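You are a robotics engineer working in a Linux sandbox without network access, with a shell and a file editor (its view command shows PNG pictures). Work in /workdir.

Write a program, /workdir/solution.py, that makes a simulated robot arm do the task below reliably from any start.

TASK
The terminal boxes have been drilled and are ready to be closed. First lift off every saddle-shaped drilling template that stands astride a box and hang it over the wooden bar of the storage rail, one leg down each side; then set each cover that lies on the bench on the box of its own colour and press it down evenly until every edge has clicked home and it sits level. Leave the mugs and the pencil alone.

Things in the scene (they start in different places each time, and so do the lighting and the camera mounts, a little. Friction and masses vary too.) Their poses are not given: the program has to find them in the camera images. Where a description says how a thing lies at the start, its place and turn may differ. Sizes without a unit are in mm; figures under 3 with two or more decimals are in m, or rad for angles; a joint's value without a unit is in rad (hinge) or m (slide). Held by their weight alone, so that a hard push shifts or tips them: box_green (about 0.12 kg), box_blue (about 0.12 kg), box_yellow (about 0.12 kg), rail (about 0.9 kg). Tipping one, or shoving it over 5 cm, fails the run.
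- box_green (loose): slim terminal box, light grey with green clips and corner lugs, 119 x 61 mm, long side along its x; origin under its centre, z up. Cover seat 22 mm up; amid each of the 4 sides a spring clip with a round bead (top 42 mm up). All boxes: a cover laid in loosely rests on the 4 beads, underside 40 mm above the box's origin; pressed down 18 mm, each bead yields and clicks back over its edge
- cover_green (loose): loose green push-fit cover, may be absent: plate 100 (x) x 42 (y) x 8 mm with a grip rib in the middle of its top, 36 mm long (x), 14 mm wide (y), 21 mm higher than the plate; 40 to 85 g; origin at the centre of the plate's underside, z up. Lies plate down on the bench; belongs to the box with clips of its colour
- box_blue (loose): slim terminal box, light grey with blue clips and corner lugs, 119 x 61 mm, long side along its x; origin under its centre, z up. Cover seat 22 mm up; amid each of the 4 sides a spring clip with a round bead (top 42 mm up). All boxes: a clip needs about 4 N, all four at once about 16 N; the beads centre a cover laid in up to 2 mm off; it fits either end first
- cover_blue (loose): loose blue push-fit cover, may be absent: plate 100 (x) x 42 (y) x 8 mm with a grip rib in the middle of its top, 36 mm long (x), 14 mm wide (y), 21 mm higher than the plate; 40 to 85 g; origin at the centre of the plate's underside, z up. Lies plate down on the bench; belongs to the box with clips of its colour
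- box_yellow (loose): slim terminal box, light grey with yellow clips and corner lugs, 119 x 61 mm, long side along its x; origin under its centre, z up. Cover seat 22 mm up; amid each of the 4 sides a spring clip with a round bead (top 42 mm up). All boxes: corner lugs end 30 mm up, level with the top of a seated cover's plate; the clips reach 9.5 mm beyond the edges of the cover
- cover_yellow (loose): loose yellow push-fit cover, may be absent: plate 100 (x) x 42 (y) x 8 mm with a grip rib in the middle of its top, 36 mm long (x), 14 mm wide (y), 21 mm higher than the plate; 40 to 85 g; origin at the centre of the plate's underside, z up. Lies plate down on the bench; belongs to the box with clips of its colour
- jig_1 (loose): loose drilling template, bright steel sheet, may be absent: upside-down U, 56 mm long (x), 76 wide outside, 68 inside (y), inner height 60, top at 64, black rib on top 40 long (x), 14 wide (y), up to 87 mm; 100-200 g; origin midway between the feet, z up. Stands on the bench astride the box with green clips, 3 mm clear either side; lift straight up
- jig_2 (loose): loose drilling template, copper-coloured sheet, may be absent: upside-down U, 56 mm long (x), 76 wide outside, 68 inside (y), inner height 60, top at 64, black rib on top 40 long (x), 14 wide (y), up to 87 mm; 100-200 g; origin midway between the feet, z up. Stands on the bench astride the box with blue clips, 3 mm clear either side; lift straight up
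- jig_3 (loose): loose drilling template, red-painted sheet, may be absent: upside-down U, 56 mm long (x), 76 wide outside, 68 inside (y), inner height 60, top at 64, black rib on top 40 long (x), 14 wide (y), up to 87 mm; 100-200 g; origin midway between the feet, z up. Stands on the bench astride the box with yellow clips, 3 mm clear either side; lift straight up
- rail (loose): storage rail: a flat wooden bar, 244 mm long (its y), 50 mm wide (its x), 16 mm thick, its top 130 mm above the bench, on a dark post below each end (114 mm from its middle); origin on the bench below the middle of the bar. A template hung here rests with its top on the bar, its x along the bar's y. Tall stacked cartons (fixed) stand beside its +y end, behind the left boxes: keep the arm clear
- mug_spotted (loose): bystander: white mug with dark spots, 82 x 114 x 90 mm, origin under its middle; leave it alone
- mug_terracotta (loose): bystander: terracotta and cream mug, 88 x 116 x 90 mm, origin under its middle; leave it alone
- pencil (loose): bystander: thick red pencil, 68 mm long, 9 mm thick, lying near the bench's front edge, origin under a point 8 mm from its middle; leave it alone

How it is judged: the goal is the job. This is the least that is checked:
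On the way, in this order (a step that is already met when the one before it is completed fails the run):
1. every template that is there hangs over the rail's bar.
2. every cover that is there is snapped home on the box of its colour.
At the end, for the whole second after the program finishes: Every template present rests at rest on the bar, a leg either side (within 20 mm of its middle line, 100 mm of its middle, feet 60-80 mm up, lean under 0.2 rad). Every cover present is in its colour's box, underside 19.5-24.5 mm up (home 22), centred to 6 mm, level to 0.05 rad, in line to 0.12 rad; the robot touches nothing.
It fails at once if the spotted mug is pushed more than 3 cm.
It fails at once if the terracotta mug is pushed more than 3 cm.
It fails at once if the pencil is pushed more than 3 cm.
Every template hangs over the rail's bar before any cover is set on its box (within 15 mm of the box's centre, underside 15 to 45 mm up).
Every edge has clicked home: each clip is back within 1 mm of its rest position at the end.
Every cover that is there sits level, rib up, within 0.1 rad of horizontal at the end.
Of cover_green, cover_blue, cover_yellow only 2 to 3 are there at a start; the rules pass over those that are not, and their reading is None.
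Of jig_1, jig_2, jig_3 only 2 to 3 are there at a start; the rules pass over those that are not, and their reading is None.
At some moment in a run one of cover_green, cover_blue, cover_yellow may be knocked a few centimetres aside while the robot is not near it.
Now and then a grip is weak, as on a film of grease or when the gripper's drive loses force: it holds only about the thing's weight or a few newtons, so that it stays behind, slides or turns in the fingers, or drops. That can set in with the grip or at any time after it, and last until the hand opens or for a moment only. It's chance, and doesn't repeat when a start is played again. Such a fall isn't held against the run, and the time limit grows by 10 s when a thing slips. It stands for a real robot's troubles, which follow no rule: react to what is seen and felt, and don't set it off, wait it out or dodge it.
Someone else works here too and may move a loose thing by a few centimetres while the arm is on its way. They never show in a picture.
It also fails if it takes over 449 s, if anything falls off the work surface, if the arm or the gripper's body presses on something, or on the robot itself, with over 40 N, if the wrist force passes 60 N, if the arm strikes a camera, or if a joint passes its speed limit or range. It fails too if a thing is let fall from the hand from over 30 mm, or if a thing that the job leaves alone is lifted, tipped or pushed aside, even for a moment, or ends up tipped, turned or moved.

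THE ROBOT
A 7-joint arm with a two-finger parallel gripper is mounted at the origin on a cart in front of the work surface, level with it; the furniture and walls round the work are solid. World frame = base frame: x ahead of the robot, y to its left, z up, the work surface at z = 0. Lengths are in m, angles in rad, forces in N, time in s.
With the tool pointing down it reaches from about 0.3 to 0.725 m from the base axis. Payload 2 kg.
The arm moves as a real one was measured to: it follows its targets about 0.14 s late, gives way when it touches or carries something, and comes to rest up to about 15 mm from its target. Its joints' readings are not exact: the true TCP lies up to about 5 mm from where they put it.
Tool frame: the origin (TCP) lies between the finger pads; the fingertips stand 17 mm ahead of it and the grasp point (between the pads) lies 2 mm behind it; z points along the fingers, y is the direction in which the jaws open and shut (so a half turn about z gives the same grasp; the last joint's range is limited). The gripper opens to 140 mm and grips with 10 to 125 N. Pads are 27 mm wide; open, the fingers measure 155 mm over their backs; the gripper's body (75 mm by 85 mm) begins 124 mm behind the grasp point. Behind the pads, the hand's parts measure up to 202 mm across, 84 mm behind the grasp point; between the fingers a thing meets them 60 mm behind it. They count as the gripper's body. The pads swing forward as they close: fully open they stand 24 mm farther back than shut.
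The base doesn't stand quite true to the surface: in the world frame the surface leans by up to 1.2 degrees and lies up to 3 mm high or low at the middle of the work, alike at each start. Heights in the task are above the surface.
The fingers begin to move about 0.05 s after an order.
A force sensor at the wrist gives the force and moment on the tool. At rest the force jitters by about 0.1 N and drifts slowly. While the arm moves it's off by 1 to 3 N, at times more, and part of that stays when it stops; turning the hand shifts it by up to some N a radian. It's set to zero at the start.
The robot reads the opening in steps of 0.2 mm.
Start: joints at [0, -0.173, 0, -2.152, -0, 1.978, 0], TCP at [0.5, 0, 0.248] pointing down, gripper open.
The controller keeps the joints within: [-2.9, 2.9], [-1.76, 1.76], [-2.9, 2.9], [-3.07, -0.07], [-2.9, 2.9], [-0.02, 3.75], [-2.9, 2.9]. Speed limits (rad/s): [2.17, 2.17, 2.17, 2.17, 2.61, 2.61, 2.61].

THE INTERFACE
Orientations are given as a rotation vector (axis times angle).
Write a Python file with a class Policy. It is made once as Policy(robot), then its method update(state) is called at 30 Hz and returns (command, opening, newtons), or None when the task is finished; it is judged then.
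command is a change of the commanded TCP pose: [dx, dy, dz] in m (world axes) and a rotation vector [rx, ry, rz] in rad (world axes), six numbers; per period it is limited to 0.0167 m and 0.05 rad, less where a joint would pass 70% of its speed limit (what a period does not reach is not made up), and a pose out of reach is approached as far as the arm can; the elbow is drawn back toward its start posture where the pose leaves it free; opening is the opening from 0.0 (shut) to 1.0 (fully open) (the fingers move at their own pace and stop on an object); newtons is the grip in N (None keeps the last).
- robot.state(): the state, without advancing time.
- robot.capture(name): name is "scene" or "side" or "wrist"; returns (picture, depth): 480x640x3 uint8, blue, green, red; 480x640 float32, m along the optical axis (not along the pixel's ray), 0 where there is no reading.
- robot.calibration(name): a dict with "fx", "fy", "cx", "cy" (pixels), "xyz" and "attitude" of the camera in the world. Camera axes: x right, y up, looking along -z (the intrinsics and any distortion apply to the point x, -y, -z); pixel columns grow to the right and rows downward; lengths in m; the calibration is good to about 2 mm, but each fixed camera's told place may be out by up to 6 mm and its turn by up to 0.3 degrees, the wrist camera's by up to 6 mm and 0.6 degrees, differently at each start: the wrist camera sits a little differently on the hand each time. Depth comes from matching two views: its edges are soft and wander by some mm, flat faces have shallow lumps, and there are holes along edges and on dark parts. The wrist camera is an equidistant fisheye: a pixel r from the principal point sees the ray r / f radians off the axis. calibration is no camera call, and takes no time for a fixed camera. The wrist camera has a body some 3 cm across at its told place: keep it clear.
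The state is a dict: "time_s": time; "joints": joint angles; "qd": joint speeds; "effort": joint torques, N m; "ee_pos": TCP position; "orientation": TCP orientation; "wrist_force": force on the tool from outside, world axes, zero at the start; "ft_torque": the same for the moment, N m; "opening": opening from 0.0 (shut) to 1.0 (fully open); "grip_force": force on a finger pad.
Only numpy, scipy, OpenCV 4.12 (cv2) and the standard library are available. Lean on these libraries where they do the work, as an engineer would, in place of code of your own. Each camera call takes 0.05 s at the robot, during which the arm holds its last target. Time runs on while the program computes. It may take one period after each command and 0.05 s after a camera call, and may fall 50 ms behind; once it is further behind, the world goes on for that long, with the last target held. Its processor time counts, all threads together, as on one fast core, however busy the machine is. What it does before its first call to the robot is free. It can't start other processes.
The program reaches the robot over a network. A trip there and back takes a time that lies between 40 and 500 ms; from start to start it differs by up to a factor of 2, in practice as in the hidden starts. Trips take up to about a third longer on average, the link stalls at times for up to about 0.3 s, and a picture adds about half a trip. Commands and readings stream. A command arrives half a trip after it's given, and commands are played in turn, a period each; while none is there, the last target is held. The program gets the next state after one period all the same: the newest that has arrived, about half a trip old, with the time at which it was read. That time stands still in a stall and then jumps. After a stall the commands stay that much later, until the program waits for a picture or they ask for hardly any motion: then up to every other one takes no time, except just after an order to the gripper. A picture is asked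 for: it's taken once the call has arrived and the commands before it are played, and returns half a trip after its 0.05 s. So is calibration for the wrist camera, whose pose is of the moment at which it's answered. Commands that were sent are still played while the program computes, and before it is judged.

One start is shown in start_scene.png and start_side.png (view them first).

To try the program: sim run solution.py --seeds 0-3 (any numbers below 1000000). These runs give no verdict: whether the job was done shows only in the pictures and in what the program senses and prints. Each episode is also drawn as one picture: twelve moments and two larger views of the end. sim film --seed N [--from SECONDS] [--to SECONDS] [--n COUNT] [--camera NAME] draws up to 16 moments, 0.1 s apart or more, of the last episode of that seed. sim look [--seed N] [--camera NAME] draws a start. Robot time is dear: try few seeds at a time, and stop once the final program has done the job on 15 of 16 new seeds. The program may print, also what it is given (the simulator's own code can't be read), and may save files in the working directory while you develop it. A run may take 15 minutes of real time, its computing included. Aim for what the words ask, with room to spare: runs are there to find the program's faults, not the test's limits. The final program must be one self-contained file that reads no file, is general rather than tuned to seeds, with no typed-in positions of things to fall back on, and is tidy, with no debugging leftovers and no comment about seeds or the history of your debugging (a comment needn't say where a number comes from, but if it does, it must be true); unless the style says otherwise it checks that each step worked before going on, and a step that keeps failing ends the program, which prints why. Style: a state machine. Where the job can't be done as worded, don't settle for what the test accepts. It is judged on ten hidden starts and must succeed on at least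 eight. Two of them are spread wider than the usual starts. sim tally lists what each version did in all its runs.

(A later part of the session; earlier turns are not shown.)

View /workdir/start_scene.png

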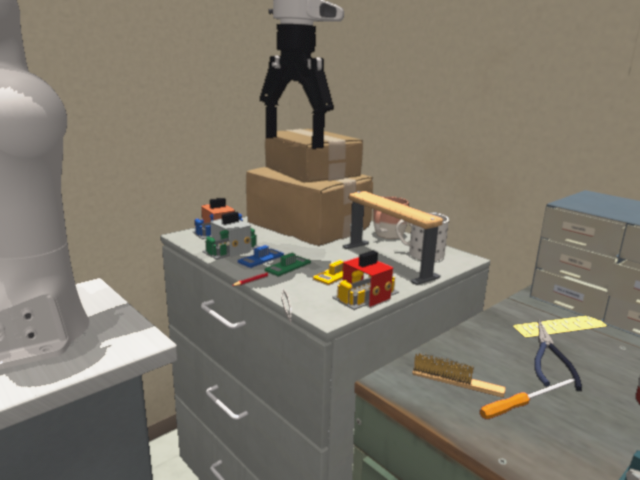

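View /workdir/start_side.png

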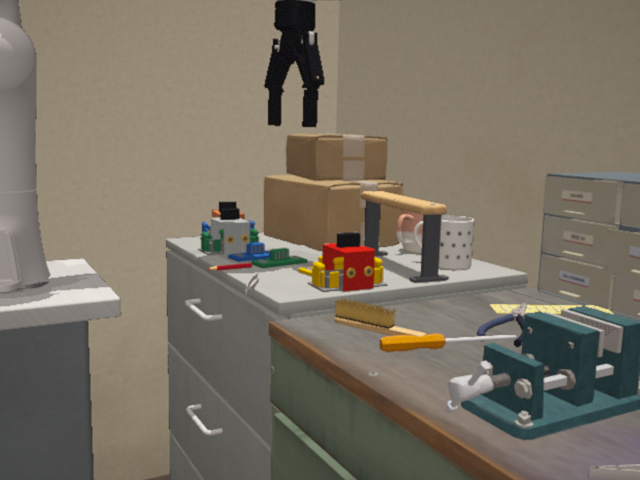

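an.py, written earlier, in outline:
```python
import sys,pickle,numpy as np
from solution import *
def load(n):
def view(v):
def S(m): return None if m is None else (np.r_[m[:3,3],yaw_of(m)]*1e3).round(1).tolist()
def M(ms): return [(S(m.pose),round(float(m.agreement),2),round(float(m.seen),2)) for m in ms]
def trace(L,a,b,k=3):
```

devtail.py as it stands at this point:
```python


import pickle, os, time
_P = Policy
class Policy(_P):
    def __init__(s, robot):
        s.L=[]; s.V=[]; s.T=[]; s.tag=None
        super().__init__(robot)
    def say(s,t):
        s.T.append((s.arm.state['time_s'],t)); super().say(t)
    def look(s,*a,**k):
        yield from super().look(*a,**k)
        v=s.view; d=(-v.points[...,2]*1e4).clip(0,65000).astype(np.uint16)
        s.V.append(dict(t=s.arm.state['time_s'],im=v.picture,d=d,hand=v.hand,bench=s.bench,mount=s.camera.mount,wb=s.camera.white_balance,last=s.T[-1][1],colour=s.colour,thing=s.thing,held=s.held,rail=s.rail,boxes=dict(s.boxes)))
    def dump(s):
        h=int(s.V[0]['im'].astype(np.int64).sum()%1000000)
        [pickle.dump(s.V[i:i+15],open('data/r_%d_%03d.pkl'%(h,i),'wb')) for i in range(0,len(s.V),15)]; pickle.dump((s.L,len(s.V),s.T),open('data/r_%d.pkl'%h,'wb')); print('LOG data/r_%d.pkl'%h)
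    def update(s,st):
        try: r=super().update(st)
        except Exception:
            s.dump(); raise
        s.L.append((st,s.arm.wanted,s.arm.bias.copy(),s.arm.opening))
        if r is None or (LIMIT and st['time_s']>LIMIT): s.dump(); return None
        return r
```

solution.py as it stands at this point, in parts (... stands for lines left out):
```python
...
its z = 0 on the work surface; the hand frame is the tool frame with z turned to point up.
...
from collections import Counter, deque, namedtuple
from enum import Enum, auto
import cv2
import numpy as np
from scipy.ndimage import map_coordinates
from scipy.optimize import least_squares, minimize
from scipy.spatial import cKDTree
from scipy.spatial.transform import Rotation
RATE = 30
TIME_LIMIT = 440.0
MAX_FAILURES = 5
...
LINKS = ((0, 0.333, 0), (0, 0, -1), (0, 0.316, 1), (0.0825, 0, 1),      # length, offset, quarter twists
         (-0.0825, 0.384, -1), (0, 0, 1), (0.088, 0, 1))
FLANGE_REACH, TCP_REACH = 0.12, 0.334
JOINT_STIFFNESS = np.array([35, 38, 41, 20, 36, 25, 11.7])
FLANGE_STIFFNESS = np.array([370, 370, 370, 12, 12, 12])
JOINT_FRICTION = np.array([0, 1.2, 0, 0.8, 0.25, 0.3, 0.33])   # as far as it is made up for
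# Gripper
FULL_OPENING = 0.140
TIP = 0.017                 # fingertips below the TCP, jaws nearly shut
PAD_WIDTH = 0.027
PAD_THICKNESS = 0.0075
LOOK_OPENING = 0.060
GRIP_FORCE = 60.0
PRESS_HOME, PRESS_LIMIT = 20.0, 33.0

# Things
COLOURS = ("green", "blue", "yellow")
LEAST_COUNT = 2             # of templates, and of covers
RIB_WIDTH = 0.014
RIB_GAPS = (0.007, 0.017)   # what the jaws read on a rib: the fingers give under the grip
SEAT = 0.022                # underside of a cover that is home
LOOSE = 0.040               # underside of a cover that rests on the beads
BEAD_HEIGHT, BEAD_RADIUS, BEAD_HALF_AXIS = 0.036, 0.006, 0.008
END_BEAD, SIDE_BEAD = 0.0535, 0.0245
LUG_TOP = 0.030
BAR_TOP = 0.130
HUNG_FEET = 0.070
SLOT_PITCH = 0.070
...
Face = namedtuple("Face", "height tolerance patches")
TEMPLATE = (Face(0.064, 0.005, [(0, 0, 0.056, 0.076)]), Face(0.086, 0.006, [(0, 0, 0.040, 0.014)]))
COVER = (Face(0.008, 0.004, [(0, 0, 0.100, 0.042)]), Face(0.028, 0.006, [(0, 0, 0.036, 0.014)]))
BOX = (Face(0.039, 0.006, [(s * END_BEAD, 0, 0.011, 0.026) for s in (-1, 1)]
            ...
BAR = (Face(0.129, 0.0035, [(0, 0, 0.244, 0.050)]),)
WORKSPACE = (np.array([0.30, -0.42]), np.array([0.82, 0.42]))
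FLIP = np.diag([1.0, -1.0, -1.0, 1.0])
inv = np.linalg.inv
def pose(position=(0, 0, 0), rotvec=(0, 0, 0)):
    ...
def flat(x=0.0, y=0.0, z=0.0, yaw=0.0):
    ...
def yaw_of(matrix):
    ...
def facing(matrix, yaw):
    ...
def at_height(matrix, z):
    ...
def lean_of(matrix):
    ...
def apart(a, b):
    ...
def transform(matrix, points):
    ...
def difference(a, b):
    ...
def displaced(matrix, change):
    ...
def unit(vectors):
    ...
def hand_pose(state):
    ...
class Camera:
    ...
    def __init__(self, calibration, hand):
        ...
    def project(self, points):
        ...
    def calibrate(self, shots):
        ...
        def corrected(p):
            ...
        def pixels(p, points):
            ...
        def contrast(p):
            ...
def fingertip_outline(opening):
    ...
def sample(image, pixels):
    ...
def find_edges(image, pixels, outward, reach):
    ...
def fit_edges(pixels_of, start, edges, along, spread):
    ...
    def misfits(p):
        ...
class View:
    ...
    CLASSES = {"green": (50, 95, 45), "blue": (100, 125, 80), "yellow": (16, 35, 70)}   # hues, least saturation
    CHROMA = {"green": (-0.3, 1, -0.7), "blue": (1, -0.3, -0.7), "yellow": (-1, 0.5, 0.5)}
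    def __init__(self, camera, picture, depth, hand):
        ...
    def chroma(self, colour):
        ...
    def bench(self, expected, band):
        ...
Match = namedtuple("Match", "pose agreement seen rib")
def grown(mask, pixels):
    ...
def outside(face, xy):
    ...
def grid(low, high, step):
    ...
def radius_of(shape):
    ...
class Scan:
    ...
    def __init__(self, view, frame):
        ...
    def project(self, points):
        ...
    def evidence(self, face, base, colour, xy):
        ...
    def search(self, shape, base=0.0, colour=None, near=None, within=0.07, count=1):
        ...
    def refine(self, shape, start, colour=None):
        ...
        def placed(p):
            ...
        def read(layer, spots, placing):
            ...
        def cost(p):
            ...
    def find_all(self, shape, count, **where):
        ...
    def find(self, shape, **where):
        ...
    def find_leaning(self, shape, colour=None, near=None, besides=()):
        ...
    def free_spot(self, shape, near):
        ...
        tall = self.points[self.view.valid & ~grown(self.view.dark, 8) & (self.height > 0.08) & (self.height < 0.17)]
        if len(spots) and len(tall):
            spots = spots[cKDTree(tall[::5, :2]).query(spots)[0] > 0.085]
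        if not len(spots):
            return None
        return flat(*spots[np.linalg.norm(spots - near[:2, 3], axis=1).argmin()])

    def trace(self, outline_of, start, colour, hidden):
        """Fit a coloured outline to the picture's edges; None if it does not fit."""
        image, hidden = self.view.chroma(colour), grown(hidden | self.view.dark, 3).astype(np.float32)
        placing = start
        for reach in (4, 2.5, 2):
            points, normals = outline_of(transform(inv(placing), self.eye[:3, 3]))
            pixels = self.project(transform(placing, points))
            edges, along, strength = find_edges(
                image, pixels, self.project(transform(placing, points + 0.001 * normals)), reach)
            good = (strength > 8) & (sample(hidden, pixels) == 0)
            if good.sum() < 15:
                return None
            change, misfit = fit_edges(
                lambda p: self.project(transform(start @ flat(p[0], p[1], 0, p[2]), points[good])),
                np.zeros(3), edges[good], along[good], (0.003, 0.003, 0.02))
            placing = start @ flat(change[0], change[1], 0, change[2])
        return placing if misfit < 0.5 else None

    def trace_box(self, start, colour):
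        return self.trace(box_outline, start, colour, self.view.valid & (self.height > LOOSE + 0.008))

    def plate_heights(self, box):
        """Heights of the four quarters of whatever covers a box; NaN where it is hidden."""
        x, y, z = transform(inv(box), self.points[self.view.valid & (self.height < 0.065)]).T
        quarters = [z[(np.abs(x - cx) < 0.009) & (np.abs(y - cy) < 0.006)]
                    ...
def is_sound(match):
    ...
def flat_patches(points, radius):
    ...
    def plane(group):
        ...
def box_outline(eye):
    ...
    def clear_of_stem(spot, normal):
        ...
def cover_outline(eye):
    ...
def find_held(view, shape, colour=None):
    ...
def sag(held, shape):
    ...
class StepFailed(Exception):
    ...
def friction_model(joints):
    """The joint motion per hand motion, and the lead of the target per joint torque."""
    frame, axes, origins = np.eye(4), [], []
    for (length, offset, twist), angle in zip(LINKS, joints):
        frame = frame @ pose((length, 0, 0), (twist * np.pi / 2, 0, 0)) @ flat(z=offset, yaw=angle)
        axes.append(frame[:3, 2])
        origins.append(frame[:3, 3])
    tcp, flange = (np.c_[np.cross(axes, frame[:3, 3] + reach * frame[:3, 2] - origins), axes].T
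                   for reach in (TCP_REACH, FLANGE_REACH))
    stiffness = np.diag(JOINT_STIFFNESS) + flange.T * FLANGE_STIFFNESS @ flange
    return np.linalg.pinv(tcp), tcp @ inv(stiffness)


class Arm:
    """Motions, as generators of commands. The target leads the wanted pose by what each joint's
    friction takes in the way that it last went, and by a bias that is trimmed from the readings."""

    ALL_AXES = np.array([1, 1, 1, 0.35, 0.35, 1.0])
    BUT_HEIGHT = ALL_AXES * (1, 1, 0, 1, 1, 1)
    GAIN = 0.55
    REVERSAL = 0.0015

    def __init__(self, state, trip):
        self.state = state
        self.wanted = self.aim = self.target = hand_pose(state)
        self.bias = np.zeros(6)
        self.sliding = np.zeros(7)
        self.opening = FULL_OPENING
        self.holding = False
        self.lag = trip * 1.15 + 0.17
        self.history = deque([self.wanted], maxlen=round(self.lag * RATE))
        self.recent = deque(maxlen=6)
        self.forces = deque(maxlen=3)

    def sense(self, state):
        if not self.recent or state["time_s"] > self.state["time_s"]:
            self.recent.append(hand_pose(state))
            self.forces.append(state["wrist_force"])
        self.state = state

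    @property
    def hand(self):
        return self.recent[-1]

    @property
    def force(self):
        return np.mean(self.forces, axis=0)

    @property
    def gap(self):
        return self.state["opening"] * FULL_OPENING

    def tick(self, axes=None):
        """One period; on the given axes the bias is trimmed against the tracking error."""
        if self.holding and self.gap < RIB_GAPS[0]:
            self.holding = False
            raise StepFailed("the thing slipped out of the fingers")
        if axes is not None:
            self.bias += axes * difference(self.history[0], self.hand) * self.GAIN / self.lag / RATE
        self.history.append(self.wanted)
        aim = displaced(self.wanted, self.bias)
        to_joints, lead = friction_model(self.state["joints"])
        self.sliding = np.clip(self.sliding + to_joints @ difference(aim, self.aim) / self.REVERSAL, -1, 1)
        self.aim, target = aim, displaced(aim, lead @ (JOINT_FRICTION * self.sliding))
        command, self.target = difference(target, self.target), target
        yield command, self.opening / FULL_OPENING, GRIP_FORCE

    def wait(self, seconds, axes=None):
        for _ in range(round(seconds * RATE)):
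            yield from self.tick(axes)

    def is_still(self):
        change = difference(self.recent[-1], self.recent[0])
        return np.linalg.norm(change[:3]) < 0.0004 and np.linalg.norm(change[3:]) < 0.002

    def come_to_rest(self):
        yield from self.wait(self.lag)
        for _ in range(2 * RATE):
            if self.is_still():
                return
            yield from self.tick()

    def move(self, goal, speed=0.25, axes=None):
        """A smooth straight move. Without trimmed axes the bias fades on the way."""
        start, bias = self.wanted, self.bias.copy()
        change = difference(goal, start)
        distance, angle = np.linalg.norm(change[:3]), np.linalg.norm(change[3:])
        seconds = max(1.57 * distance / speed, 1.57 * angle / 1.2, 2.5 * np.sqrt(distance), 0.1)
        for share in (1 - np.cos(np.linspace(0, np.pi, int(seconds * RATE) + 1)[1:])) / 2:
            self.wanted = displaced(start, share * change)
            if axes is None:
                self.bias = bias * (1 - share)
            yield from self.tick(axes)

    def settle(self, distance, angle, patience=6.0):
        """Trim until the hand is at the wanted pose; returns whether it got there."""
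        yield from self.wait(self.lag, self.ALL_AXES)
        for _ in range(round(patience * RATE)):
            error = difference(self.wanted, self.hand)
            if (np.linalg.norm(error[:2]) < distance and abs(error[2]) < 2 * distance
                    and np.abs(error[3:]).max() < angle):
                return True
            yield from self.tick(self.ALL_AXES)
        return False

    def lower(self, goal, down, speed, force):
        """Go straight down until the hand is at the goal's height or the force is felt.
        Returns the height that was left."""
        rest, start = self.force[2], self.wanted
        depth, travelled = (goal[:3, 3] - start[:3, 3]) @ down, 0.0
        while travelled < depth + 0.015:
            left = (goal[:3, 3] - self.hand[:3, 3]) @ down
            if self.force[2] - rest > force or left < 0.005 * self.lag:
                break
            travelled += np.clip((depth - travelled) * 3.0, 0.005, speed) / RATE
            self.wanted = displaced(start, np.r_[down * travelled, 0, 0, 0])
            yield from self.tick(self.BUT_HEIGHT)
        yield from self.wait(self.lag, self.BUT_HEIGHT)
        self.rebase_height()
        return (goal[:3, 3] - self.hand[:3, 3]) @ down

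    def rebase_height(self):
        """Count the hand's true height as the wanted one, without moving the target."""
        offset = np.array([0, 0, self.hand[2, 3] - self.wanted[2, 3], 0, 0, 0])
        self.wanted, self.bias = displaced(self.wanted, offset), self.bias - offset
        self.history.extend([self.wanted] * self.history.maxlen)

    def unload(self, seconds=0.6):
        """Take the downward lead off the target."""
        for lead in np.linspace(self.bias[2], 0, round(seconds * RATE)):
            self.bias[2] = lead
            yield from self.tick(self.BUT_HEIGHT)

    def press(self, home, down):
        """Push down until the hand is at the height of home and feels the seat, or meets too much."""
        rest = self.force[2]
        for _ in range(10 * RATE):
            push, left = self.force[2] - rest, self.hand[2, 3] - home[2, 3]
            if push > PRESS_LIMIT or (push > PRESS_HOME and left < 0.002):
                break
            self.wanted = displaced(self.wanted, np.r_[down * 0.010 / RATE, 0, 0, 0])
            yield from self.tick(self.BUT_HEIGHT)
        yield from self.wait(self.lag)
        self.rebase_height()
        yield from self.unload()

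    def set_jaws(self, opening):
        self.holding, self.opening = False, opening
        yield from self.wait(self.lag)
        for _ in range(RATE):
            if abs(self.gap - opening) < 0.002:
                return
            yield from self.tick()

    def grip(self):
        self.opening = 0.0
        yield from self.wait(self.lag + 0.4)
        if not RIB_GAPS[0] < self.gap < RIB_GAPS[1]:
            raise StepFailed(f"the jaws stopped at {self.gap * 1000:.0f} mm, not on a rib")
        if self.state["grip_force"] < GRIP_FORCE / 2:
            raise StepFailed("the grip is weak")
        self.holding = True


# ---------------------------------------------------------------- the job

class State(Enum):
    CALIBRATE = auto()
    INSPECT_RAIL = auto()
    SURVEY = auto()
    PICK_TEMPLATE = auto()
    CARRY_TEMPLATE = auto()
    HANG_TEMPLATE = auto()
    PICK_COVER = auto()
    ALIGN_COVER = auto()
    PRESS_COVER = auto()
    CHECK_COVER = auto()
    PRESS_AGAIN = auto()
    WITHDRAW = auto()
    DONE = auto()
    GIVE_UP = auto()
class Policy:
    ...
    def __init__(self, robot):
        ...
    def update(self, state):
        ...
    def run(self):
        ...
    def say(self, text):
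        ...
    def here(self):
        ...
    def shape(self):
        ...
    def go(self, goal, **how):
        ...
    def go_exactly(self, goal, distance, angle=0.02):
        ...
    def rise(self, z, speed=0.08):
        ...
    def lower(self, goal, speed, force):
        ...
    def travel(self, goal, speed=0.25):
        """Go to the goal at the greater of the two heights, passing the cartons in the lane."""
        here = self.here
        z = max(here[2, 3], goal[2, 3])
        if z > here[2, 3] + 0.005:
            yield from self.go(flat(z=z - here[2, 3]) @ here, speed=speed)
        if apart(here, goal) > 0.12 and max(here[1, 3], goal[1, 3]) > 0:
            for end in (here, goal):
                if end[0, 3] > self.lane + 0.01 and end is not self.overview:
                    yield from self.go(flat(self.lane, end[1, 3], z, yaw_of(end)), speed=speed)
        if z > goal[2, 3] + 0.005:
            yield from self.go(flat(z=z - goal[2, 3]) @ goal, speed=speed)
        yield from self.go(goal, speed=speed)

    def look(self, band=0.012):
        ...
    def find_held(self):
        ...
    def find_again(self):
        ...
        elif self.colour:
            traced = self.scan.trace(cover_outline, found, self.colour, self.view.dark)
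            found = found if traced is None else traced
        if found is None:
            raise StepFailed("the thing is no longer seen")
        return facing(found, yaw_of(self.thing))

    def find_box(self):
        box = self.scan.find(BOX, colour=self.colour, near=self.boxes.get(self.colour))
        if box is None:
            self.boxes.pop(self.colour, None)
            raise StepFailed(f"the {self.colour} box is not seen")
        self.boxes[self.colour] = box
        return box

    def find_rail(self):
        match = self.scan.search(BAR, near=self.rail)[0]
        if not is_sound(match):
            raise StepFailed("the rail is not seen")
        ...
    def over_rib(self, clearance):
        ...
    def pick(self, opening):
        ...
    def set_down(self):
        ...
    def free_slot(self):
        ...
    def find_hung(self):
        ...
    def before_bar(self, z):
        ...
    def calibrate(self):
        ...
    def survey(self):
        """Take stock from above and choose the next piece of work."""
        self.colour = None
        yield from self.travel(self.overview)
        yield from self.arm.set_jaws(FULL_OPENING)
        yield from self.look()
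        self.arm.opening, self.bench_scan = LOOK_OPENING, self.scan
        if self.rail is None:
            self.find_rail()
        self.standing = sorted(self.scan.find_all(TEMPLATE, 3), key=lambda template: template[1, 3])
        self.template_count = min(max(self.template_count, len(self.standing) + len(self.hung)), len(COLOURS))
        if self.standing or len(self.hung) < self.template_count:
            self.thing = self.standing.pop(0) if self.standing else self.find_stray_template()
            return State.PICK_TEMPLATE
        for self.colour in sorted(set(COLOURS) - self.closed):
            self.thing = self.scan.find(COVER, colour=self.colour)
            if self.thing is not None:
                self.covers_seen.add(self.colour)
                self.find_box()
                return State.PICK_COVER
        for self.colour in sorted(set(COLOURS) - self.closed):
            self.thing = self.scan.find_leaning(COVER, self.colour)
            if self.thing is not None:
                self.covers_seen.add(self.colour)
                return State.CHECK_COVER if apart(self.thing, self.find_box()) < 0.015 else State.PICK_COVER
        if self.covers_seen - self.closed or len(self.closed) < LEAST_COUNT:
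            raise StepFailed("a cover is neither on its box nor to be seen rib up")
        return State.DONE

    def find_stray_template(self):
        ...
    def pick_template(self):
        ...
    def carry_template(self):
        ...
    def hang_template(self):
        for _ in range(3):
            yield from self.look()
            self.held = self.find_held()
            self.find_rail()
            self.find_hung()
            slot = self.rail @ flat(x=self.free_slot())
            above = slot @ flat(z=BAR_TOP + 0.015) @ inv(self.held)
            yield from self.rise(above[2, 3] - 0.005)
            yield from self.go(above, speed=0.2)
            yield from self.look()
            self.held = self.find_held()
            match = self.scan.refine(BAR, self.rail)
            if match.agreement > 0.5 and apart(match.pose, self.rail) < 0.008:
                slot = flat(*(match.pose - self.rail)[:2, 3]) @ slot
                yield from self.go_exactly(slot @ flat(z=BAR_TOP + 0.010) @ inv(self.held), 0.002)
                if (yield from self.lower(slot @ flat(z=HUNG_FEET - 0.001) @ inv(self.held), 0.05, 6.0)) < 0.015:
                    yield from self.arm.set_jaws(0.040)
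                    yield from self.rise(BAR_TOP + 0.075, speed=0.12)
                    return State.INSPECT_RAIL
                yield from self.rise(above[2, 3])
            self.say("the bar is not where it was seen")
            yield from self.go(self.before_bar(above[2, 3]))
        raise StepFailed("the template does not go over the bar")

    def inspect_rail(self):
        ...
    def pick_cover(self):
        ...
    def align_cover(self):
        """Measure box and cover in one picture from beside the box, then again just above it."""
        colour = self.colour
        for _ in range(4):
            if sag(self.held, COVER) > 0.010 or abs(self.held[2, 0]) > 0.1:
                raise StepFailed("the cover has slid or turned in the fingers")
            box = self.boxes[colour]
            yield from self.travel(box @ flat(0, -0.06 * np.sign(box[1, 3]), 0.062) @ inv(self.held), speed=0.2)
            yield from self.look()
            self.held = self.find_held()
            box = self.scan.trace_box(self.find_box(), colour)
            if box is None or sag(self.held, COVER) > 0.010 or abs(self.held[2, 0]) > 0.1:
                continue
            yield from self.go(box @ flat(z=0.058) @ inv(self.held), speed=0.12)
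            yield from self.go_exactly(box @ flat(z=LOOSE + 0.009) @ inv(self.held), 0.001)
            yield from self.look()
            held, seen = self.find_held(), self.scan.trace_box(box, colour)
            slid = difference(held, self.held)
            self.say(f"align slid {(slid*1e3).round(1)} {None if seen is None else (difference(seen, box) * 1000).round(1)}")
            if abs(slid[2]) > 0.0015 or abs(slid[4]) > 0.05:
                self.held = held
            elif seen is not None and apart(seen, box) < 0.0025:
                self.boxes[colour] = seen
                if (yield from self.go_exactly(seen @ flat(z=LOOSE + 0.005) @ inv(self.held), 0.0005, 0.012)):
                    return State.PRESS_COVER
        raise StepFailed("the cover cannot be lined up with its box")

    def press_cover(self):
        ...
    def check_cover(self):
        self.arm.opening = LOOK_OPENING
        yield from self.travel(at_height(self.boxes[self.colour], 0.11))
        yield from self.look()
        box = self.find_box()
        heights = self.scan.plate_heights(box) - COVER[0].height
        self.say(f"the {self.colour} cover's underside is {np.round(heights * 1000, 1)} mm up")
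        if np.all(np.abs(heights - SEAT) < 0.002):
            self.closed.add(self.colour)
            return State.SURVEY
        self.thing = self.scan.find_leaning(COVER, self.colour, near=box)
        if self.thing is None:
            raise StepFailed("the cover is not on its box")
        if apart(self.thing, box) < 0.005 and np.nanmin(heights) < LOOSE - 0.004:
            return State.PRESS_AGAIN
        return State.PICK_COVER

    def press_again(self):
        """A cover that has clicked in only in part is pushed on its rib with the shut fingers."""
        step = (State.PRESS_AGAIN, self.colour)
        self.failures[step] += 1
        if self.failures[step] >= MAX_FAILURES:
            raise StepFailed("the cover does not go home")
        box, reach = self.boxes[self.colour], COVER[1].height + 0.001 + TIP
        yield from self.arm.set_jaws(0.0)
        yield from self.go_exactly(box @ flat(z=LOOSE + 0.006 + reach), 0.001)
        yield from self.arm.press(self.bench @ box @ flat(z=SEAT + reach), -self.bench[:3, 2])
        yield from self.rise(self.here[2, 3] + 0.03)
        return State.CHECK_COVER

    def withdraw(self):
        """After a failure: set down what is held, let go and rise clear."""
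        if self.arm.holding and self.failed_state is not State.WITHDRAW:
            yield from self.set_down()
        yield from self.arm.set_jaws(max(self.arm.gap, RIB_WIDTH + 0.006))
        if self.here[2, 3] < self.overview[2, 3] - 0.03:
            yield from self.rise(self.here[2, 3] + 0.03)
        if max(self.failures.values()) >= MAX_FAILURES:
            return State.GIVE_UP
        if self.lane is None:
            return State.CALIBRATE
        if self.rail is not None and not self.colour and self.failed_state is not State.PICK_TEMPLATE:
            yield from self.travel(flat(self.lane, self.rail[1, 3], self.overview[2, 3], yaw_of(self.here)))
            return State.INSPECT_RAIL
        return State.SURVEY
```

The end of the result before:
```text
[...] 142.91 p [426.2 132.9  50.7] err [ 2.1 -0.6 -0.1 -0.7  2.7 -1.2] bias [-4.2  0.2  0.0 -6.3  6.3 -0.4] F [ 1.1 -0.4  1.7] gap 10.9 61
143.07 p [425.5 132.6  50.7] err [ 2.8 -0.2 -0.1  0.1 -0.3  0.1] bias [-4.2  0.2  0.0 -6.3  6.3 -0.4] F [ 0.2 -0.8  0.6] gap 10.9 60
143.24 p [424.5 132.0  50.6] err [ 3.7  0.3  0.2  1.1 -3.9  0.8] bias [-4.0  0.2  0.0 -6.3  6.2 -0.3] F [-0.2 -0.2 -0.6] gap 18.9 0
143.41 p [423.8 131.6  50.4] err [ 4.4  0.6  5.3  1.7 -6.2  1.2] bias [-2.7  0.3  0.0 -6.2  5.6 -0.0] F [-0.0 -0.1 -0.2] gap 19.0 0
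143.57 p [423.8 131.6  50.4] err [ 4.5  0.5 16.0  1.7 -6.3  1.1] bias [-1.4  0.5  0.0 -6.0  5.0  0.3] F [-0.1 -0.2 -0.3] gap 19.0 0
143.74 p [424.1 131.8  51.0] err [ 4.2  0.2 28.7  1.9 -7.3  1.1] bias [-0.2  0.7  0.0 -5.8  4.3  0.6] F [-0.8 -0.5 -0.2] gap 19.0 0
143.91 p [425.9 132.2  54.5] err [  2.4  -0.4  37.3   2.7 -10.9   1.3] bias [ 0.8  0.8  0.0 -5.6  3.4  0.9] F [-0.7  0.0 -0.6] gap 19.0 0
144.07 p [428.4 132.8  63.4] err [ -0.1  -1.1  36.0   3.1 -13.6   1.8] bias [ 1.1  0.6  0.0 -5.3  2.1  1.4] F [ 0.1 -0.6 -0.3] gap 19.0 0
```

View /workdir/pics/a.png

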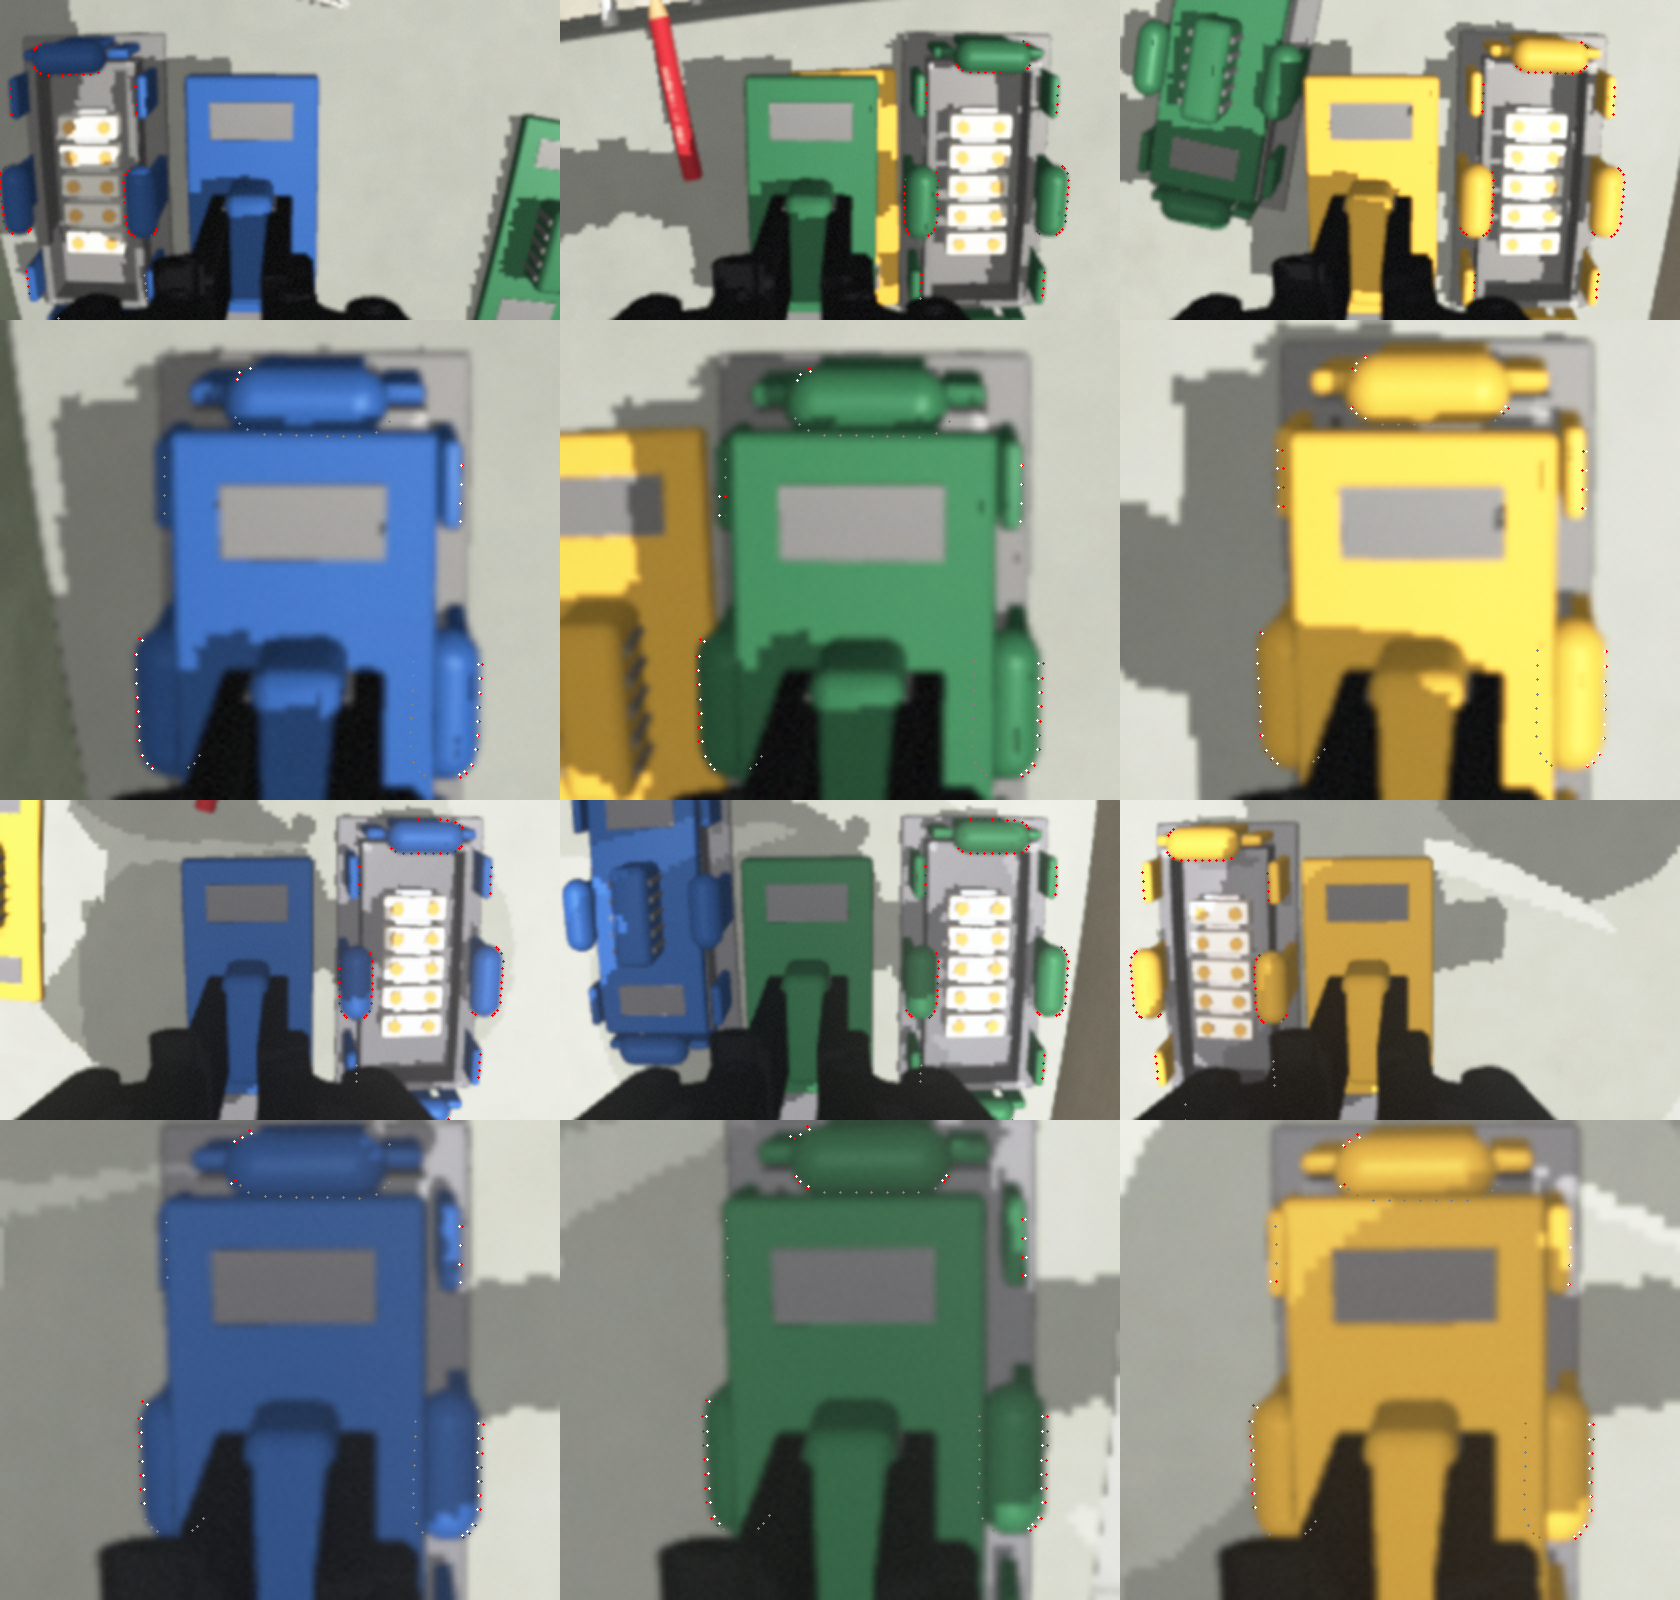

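```bash
cd /workdir; python3 - <<'E'
s=open('solution.py').read()
def rep(a,b):
    global s
    assert s.count(a)==1,a
    s=s.replace(a,b)
rep("def trace(self, outline_of, start, colour, hidden):","def trace(self, outline_of, start, colour, hidden, yaw_spread=0.02):")
rep("(0.003, 0.003, 0.02))","(0.003, 0.003, yaw_spread))")
rep('''    def trace_box(self, start, colour):
        return self.trace(box_outline, start, colour, self.view.valid & (self.height > LOOSE + 0.008))''','''    def trace_box(self, start, colour, yaw_spread=0.02):
        return self.trace(box_outline, start, colour, self.view.valid & (self.height > LOOSE + 0.008), yaw_spread)''')
rep("self.scan.trace_box(box, colour)\n            slid","self.scan.trace_box(box, colour, yaw_spread=0.001)\n            slid")
rep("self.forces = deque(maxlen=3)","self.forces = deque(maxlen=4)")
a=s.index("    def unload(");b=s.index("    def set_jaws(")
s=s[:a]+'''    def press(self, home, down):
        """Push down until the hand is at the height of home and feels the seat, or meets too much;
        then take the load off. The jolt of the click does not count as force."""
        rest, free_bias = self.force[2], self.bias.copy()
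        for _ in range(10 * RATE):
            push, left = min(force[2] for force in self.forces) - rest, self.hand[2, 3] - home[2, 3]
            if push > PRESS_LIMIT or (push > PRESS_HOME and left < 0.002):
                break
            self.wanted = displaced(self.wanted, np.r_[down * 0.011 / RATE, 0, 0, 0])
            yield from self.tick(self.BUT_HEIGHT)
        yield from self.wait(self.lag)
        self.rebase_height()
        for self.bias in np.linspace(self.bias, free_bias * (1, 1, 0, 1, 1, 1), 20):
            yield from self.tick()

'''+s[b:]
rep("for self.bias in np.linspace(self.bias, free_bias * (1, 1, 0, 1, 1, 1), 20):\n","for bias in np.linspace(self.bias, free_bias * (1, 1, 0, 1, 1, 1), 20):\n            self.bias = bias\n")
rep("PRESS_HOME, PRESS_LIMIT = 20.0, 33.0","PRESS_HOME, PRESS_LIMIT = 19.0, 31.0")
rep('''        if apart(here, goal) > 0.12 and max(here[1, 3], goal[1, 3]) > 0:
            for end in (here, goal):
                if end[0, 3] > self.lane + 0.01 and end is not self.overview:
''','''        if apart(here, goal) > 0.08:
            for end in (here, goal):
                if end[0, 3] > self.lane + 0.022:
''')
rep("passing the cartons in the lane","keeping to the lane clear of cartons and rail")
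rep("box @ flat(0, -0.06 * np.sign(box[1, 3]), 0.062) @ inv(self.held)","flat(-0.004, -0.06 * np.sign(box[1, 3]), 0.058) @ box @ inv(self.held)")
rep("box @ flat(z=0.058) @ inv(self.held)","box @ flat(z=0.056) @ inv(self.held)")
a=s.index("        for self.colour in sorted(set(COLOURS) - self.closed):");b=s.index("        if self.covers_seen - self.closed")
s=s[:a]+'''        covers = {}
        for colour in set(COLOURS) - self.closed:
            cover = self.scan.find(COVER, colour=colour)
            if cover is None:
                cover = self.scan.find_leaning(COVER, colour)
            if cover is not None:
                covers[colour] = cover
                self.covers_seen.add(colour)
                self.find_box(colour)
        if covers:
            # The outermost box first, so that no cover is carried over a closed box.
            self.colour = max(covers, key=lambda colour: abs(self.boxes[colour][1, 3]))
            self.thing = covers[self.colour]
            return State.CHECK_COVER if apart(self.thing, self.boxes[self.colour]) < 0.015 else State.PICK_COVER
'''+s[b:]
rep('''    def find_box(self):
        box = self.scan.find(BOX, colour=self.colour, near=self.boxes.get(self.colour))
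        if box is None:
            self.boxes.pop(self.colour, None)
            raise StepFailed(f"the {self.colour} box is not seen")
        self.boxes[self.colour] = box
''','''    def find_box(self, colour):
        box = self.scan.find(BOX, colour=colour, near=self.boxes.pop(colour, None))
        if box is None:
            raise StepFailed(f"the {colour} box is not seen")
        self.boxes[colour] = box
''')
rep("self.scan.trace_box(self.find_box(), colour)","self.scan.trace_box(self.find_box(colour), colour)")
rep("box = self.find_box()\n","box = self.find_box(self.colour)\n")
rep("            self.thing = self.standing.pop(0) if self.standing else self.find_stray_template()\n","            self.thing = facing(self.standing.pop(0) if self.standing else self.find_stray_template(), 0.5)\n")
rep("if self.arm.holding and self.failed_state is not State.WITHDRAW:","if self.arm.holding:")
rep('''        if apart(self.thing, box) < 0.005 and np.nanmin(heights) < LOOSE - 0.004:
            return State.PRESS_AGAIN
''','''        offset, turn = apart(self.thing, box), abs((inv(box) @ self.thing)[1, 0])
        caught = offset < 0.006 and np.any(heights < LOOSE - 0.004)
        if caught or (offset < 0.002 and turn < 0.03):
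            return State.PRESS_AGAIN
''')
rep("A cover that has clicked in only in part","A cover that lies loosely in its box, or has clicked in only in part,")
open('solution.py','w').write(s)
s=open('devtail.py').read()
s=s.replace("        s.L.append(","""        if r is not None and s.plan and s.T:
            name=[t for t in s.T if t[1].isupper()][-1]; nm,dt=s.plan[0]
            if name[1]==nm and name[0]>s.fired and st['time_s']-name[0]>dt and s.arm.holding:
                s.plan.pop(0); s.fired=st['time_s']; s.n=8; print('   INJECT drop',nm,dt,(hand_pose(st)[:3,3]*1e3).round())
        if s.n>0 and r is not None: s.n-=1; r=(r[0],0.0175/.14,r[2])
        s.L.append(""")
s=s.replace("s.tag=None","s.fired=-1; s.n=0; s.plan=list(PLAN)")
open('devtail.py','w').write(s)
E
cat > dev.sh <<'E'
#!/bin/bash
# dev.sh seeds [time limit] [drop plan]
f=dev_$1.py; (cat solution.py; echo "LIMIT=${2:-0}"; echo "PLAN=${3:-[]}"; cat devtail.py) > $f; sim run $f --seeds $1 | grep -v -E '^ +[0-9.]+ s  (CALIBRATE|SURVEY|WITHDRAW|INSPECT_RAIL)$'; rm $f
E
cat > t5.py <<'E'
from an import *
import glob,re
for f in glob.glob('data/r_*.pkl'):
    m=re.fullmatch(r'data/r_(\d+).pkl',f)
    if not m: continue
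    L,V,T=load(m[1]);last=None;print(m[1])
    for st,w,b,o in L:
        k=(round(st['opening']*140),round(st['grip_force']/10)) if o==0 else None
        if k!=last and last is not None and k is not None and last==(11,6): print('  ',round(st['time_s'],1),k)
        last=k
    for v in V:
        if v['last']=='INSPECT_RAIL':
            w,s=view(v);p=transform(inv(v['rail']),s.points[w.valid&~grown(w.dark,5)]);k=(p[:,2]>.06)&(p[:,2]<.095)&(p[:,1]<-.028)&(p[:,1]>-.15)&(abs(p[:,0])<.1);print('   rail',S(v['rail']),'mug gap',np.percentile(-p[k,1],1)*1e3)
    print('   covers',[S(v['thing']) for v in V if v['last']=='PICK_COVER'][::3])
E
python3 t5.py
./dev.sh 5 0 "[('CARRY_TEMPLATE',2.0),('HANG_TEMPLATE',1.7),('ALIGN_COVER',1.6),('ALIGN_COVER',6.)]" > o5.txt & ./dev.sh 6 0 "[('HANG_TEMPLATE',0.5),('HANG_TEMPLATE',4),('CARRY_TEMPLATE',2.0),('ALIGN_COVER',3.0),('ALIGN_COVER',4.6)]" > o6.txt; wait; cat o5.txt o6.txt
```

```text
746508
   120.4 (11, 7)
   rail [646.4, -117.7, 0.0, 1530.3] mug gap 48.62031612765914
   rail [646.2, -123.1, 0.0, 1524.7] mug gap 57.28806107377881
   rail [646.3, -123.1, 0.0, 1524.0] mug gap 65.28339618369513
   covers [[491.5, -75.5, 0.0, 138.0], [442.6, 89.5, 0.0, 0.4]]
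767398
   16.5 (13, 3)
   78.0 (13, 2)
   141.9 (11, 7)
   rail [679.0, -130.6, 0.0, 1613.2] mug gap 42.866034944376835
   rail [673.6, -111.4, 0.0, 1617.8] mug gap 51.4383850873541
   covers [[516.5, -128.8, 0.0, -179.6], [515.4, -128.1, 0.0, -167.6], [494.9, -40.2, 0.0, -261.1], [428.6, 80.1, 0.0, -65.5]]
283012
   rail [653.6, -138.7, 0.0, 1665.7] mug gap 45.588259136850134
   rail [653.5, -138.8, 0.0, 1674.1] mug gap 50.94091691236851
   rail [652.8, -139.3, 0.0, 1676.5] mug gap 63.048570318038735
   covers [[455.3, 34.4, 0.0, 40.8], [484.3, -111.2, 0.0, 197.4], [455.1, -29.2, 0.0, 33.8]]
seed 5: ran (169.04 s, 20.09 s of it while the program computed)
  peaks (forces smoothed over 0.04 s; joint_speed as a share of its limit): {'wrist_N': 24.14, 'joint_speed': 0.57}; upsets: ['cover_yellow knocked at 62.5 s']
  printed:
       4.2 s  PICK_TEMPLATE
      14.3 s  CARRY_TEMPLATE
       INJECT drop CARRY_TEMPLATE 2.0 [482. -91. 135.]
      17.1 s  CARRY_TEMPLATE failed 1 time(s): the thing slipped out of the fingers
      20.8 s  0 of 3 templates hang on the bar
      25.1 s  PICK_TEMPLATE
      34.7 s  CARRY_TEMPLATE
      39.7 s  HANG_TEMPLATE
       INJECT drop HANG_TEMPLATE 1.7 [535. -93. 223.]
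      42.0 s  HANG_TEMPLATE failed 1 time(s): the thing slipped out of the fingers
      46.2 s  0 of 3 templates hang on the bar
      50.5 s  PICK_TEMPLATE
      61.0 s  CARRY_TEMPLATE
      64.2 s  HANG_TEMPLATE
      75.9 s  1 of 3 templates hang on the bar
      80.3 s  PICK_TEMPLATE
      90.6 s  CARRY_TEMPLATE
      96.1 s  HANG_TEMPLATE
     110.0 s  2 of 3 templates hang on the bar
     114.2 s  SURVEY failed 1 time(s): a template is neither on the rail nor to be seen rib up
     120.5 s  2 of 3 templates hang on the bar
     124.8 s  PICK_TEMPLATE
     129.9 s  PICK_TEMPLATE failed 1 time(s): the thing is no longer seen
     134.2 s  PICK_TEMPLATE
     139.1 s  PICK_TEMPLATE failed 2 time(s): the thing is no longer seen
     143.1 s  PICK_TEMPLATE
     148.3 s  PICK_TEMPLATE failed 3 time(s): the thing is no longer seen
     152.3 s  PICK_TEMPLATE
     157.3 s  PICK_TEMPLATE failed 4 time(s): the thing is no longer seen
     161.3 s  PICK_TEMPLATE
     166.3 s  PICK_TEMPLATE failed 5 time(s): the thing is no longer seen
     167.5 s  giving up: PICK_TEMPLATE failed 5 time(s): the thing is no longer seen
    LOG data/r_398759.pkl
seed 5 drawn, picture: /workdir/pics/film_16_5.png
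1 run
seed 6: ran (208.74 s, 30.4 s of it while the program computed)
  peaks (forces smoothed over 0.04 s; joint_speed as a share of its limit): {'wrist_N': 6.35, 'joint_speed': 0.54}; upsets: ['cover_green knocked at 21.8 s']
  printed:
       4.5 s  PICK_TEMPLATE
      15.3 s  CARRY_TEMPLATE
      19.4 s  HANG_TEMPLATE
       INJECT drop HANG_TEMPLATE 0.5 [ 511. -126.  224.]
      20.7 s  HANG_TEMPLATE failed 1 time(s): the thing is not seen in the hand
      20.7 s  WITHDRAW failed 1 time(s): the thing slipped out of the fingers
      23.6 s  0 of 3 templates hang on the bar
      28.7 s  PICK_TEMPLATE
      40.0 s  CARRY_TEMPLATE
      41.6 s  HANG_TEMPLATE
       INJECT drop HANG_TEMPLATE 4 [647. -74. 220.]
      46.6 s  HANG_TEMPLATE failed 2 time(s): the thing slipped out of the fingers
      50.7 s  1 of 3 templates hang on the bar
      55.9 s  PICK_TEMPLATE
      65.8 s  CARRY_TEMPLATE
       INJECT drop CARRY_TEMPLATE 2.0 [449.   4. 137.]
      68.5 s  CARRY_TEMPLATE failed 1 time(s): the thing slipped out of the fingers
      74.6 s  1 of 3 templates hang on the bar
      79.7 s  PICK_TEMPLATE
      90.2 s  CARRY_TEMPLATE
      96.5 s  HANG_TEMPLATE
     109.4 s  2 of 3 templates hang on the bar
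     114.5 s  SURVEY failed 1 time(s): a template is neither on the rail nor to be seen rib up
     122.5 s  2 of 3 templates hang on the bar
     127.6 s  SURVEY failed 2 time(s): a template is neither on the rail nor to be seen rib up
     135.5 s  2 of 3 templates hang on the bar
     140.7 s  SURVEY failed 3 time(s): a template is neither on the rail nor to be seen rib up
     149.4 s  2 of 3 templates hang on the bar
     154.5 s  PICK_TEMPLATE
     160.7 s  PICK_TEMPLATE failed 1 time(s): the thing is no longer seen
     165.8 s  PICK_TEMPLATE
     172.1 s  PICK_TEMPLATE failed 2 time(s): the thing is no longer seen
     177.7 s  PICK_TEMPLATE
     183.9 s  PICK_TEMPLATE failed 3 time(s): the thing is no longer seen
     189.0 s  PICK_TEMPLATE
     194.4 s  PICK_TEMPLATE failed 4 time(s): the thing is no longer seen
     199.2 s  PICK_TEMPLATE
     205.6 s  PICK_TEMPLATE failed 5 time(s): the thing is no longer seen
     207.2 s  giving up: PICK_TEMPLATE failed 5 time(s): the thing is no longer seen
    LOG data/r_844182.pkl
seed 6 drawn, picture: /workdir/pics/film_15_6.png
1 run
```

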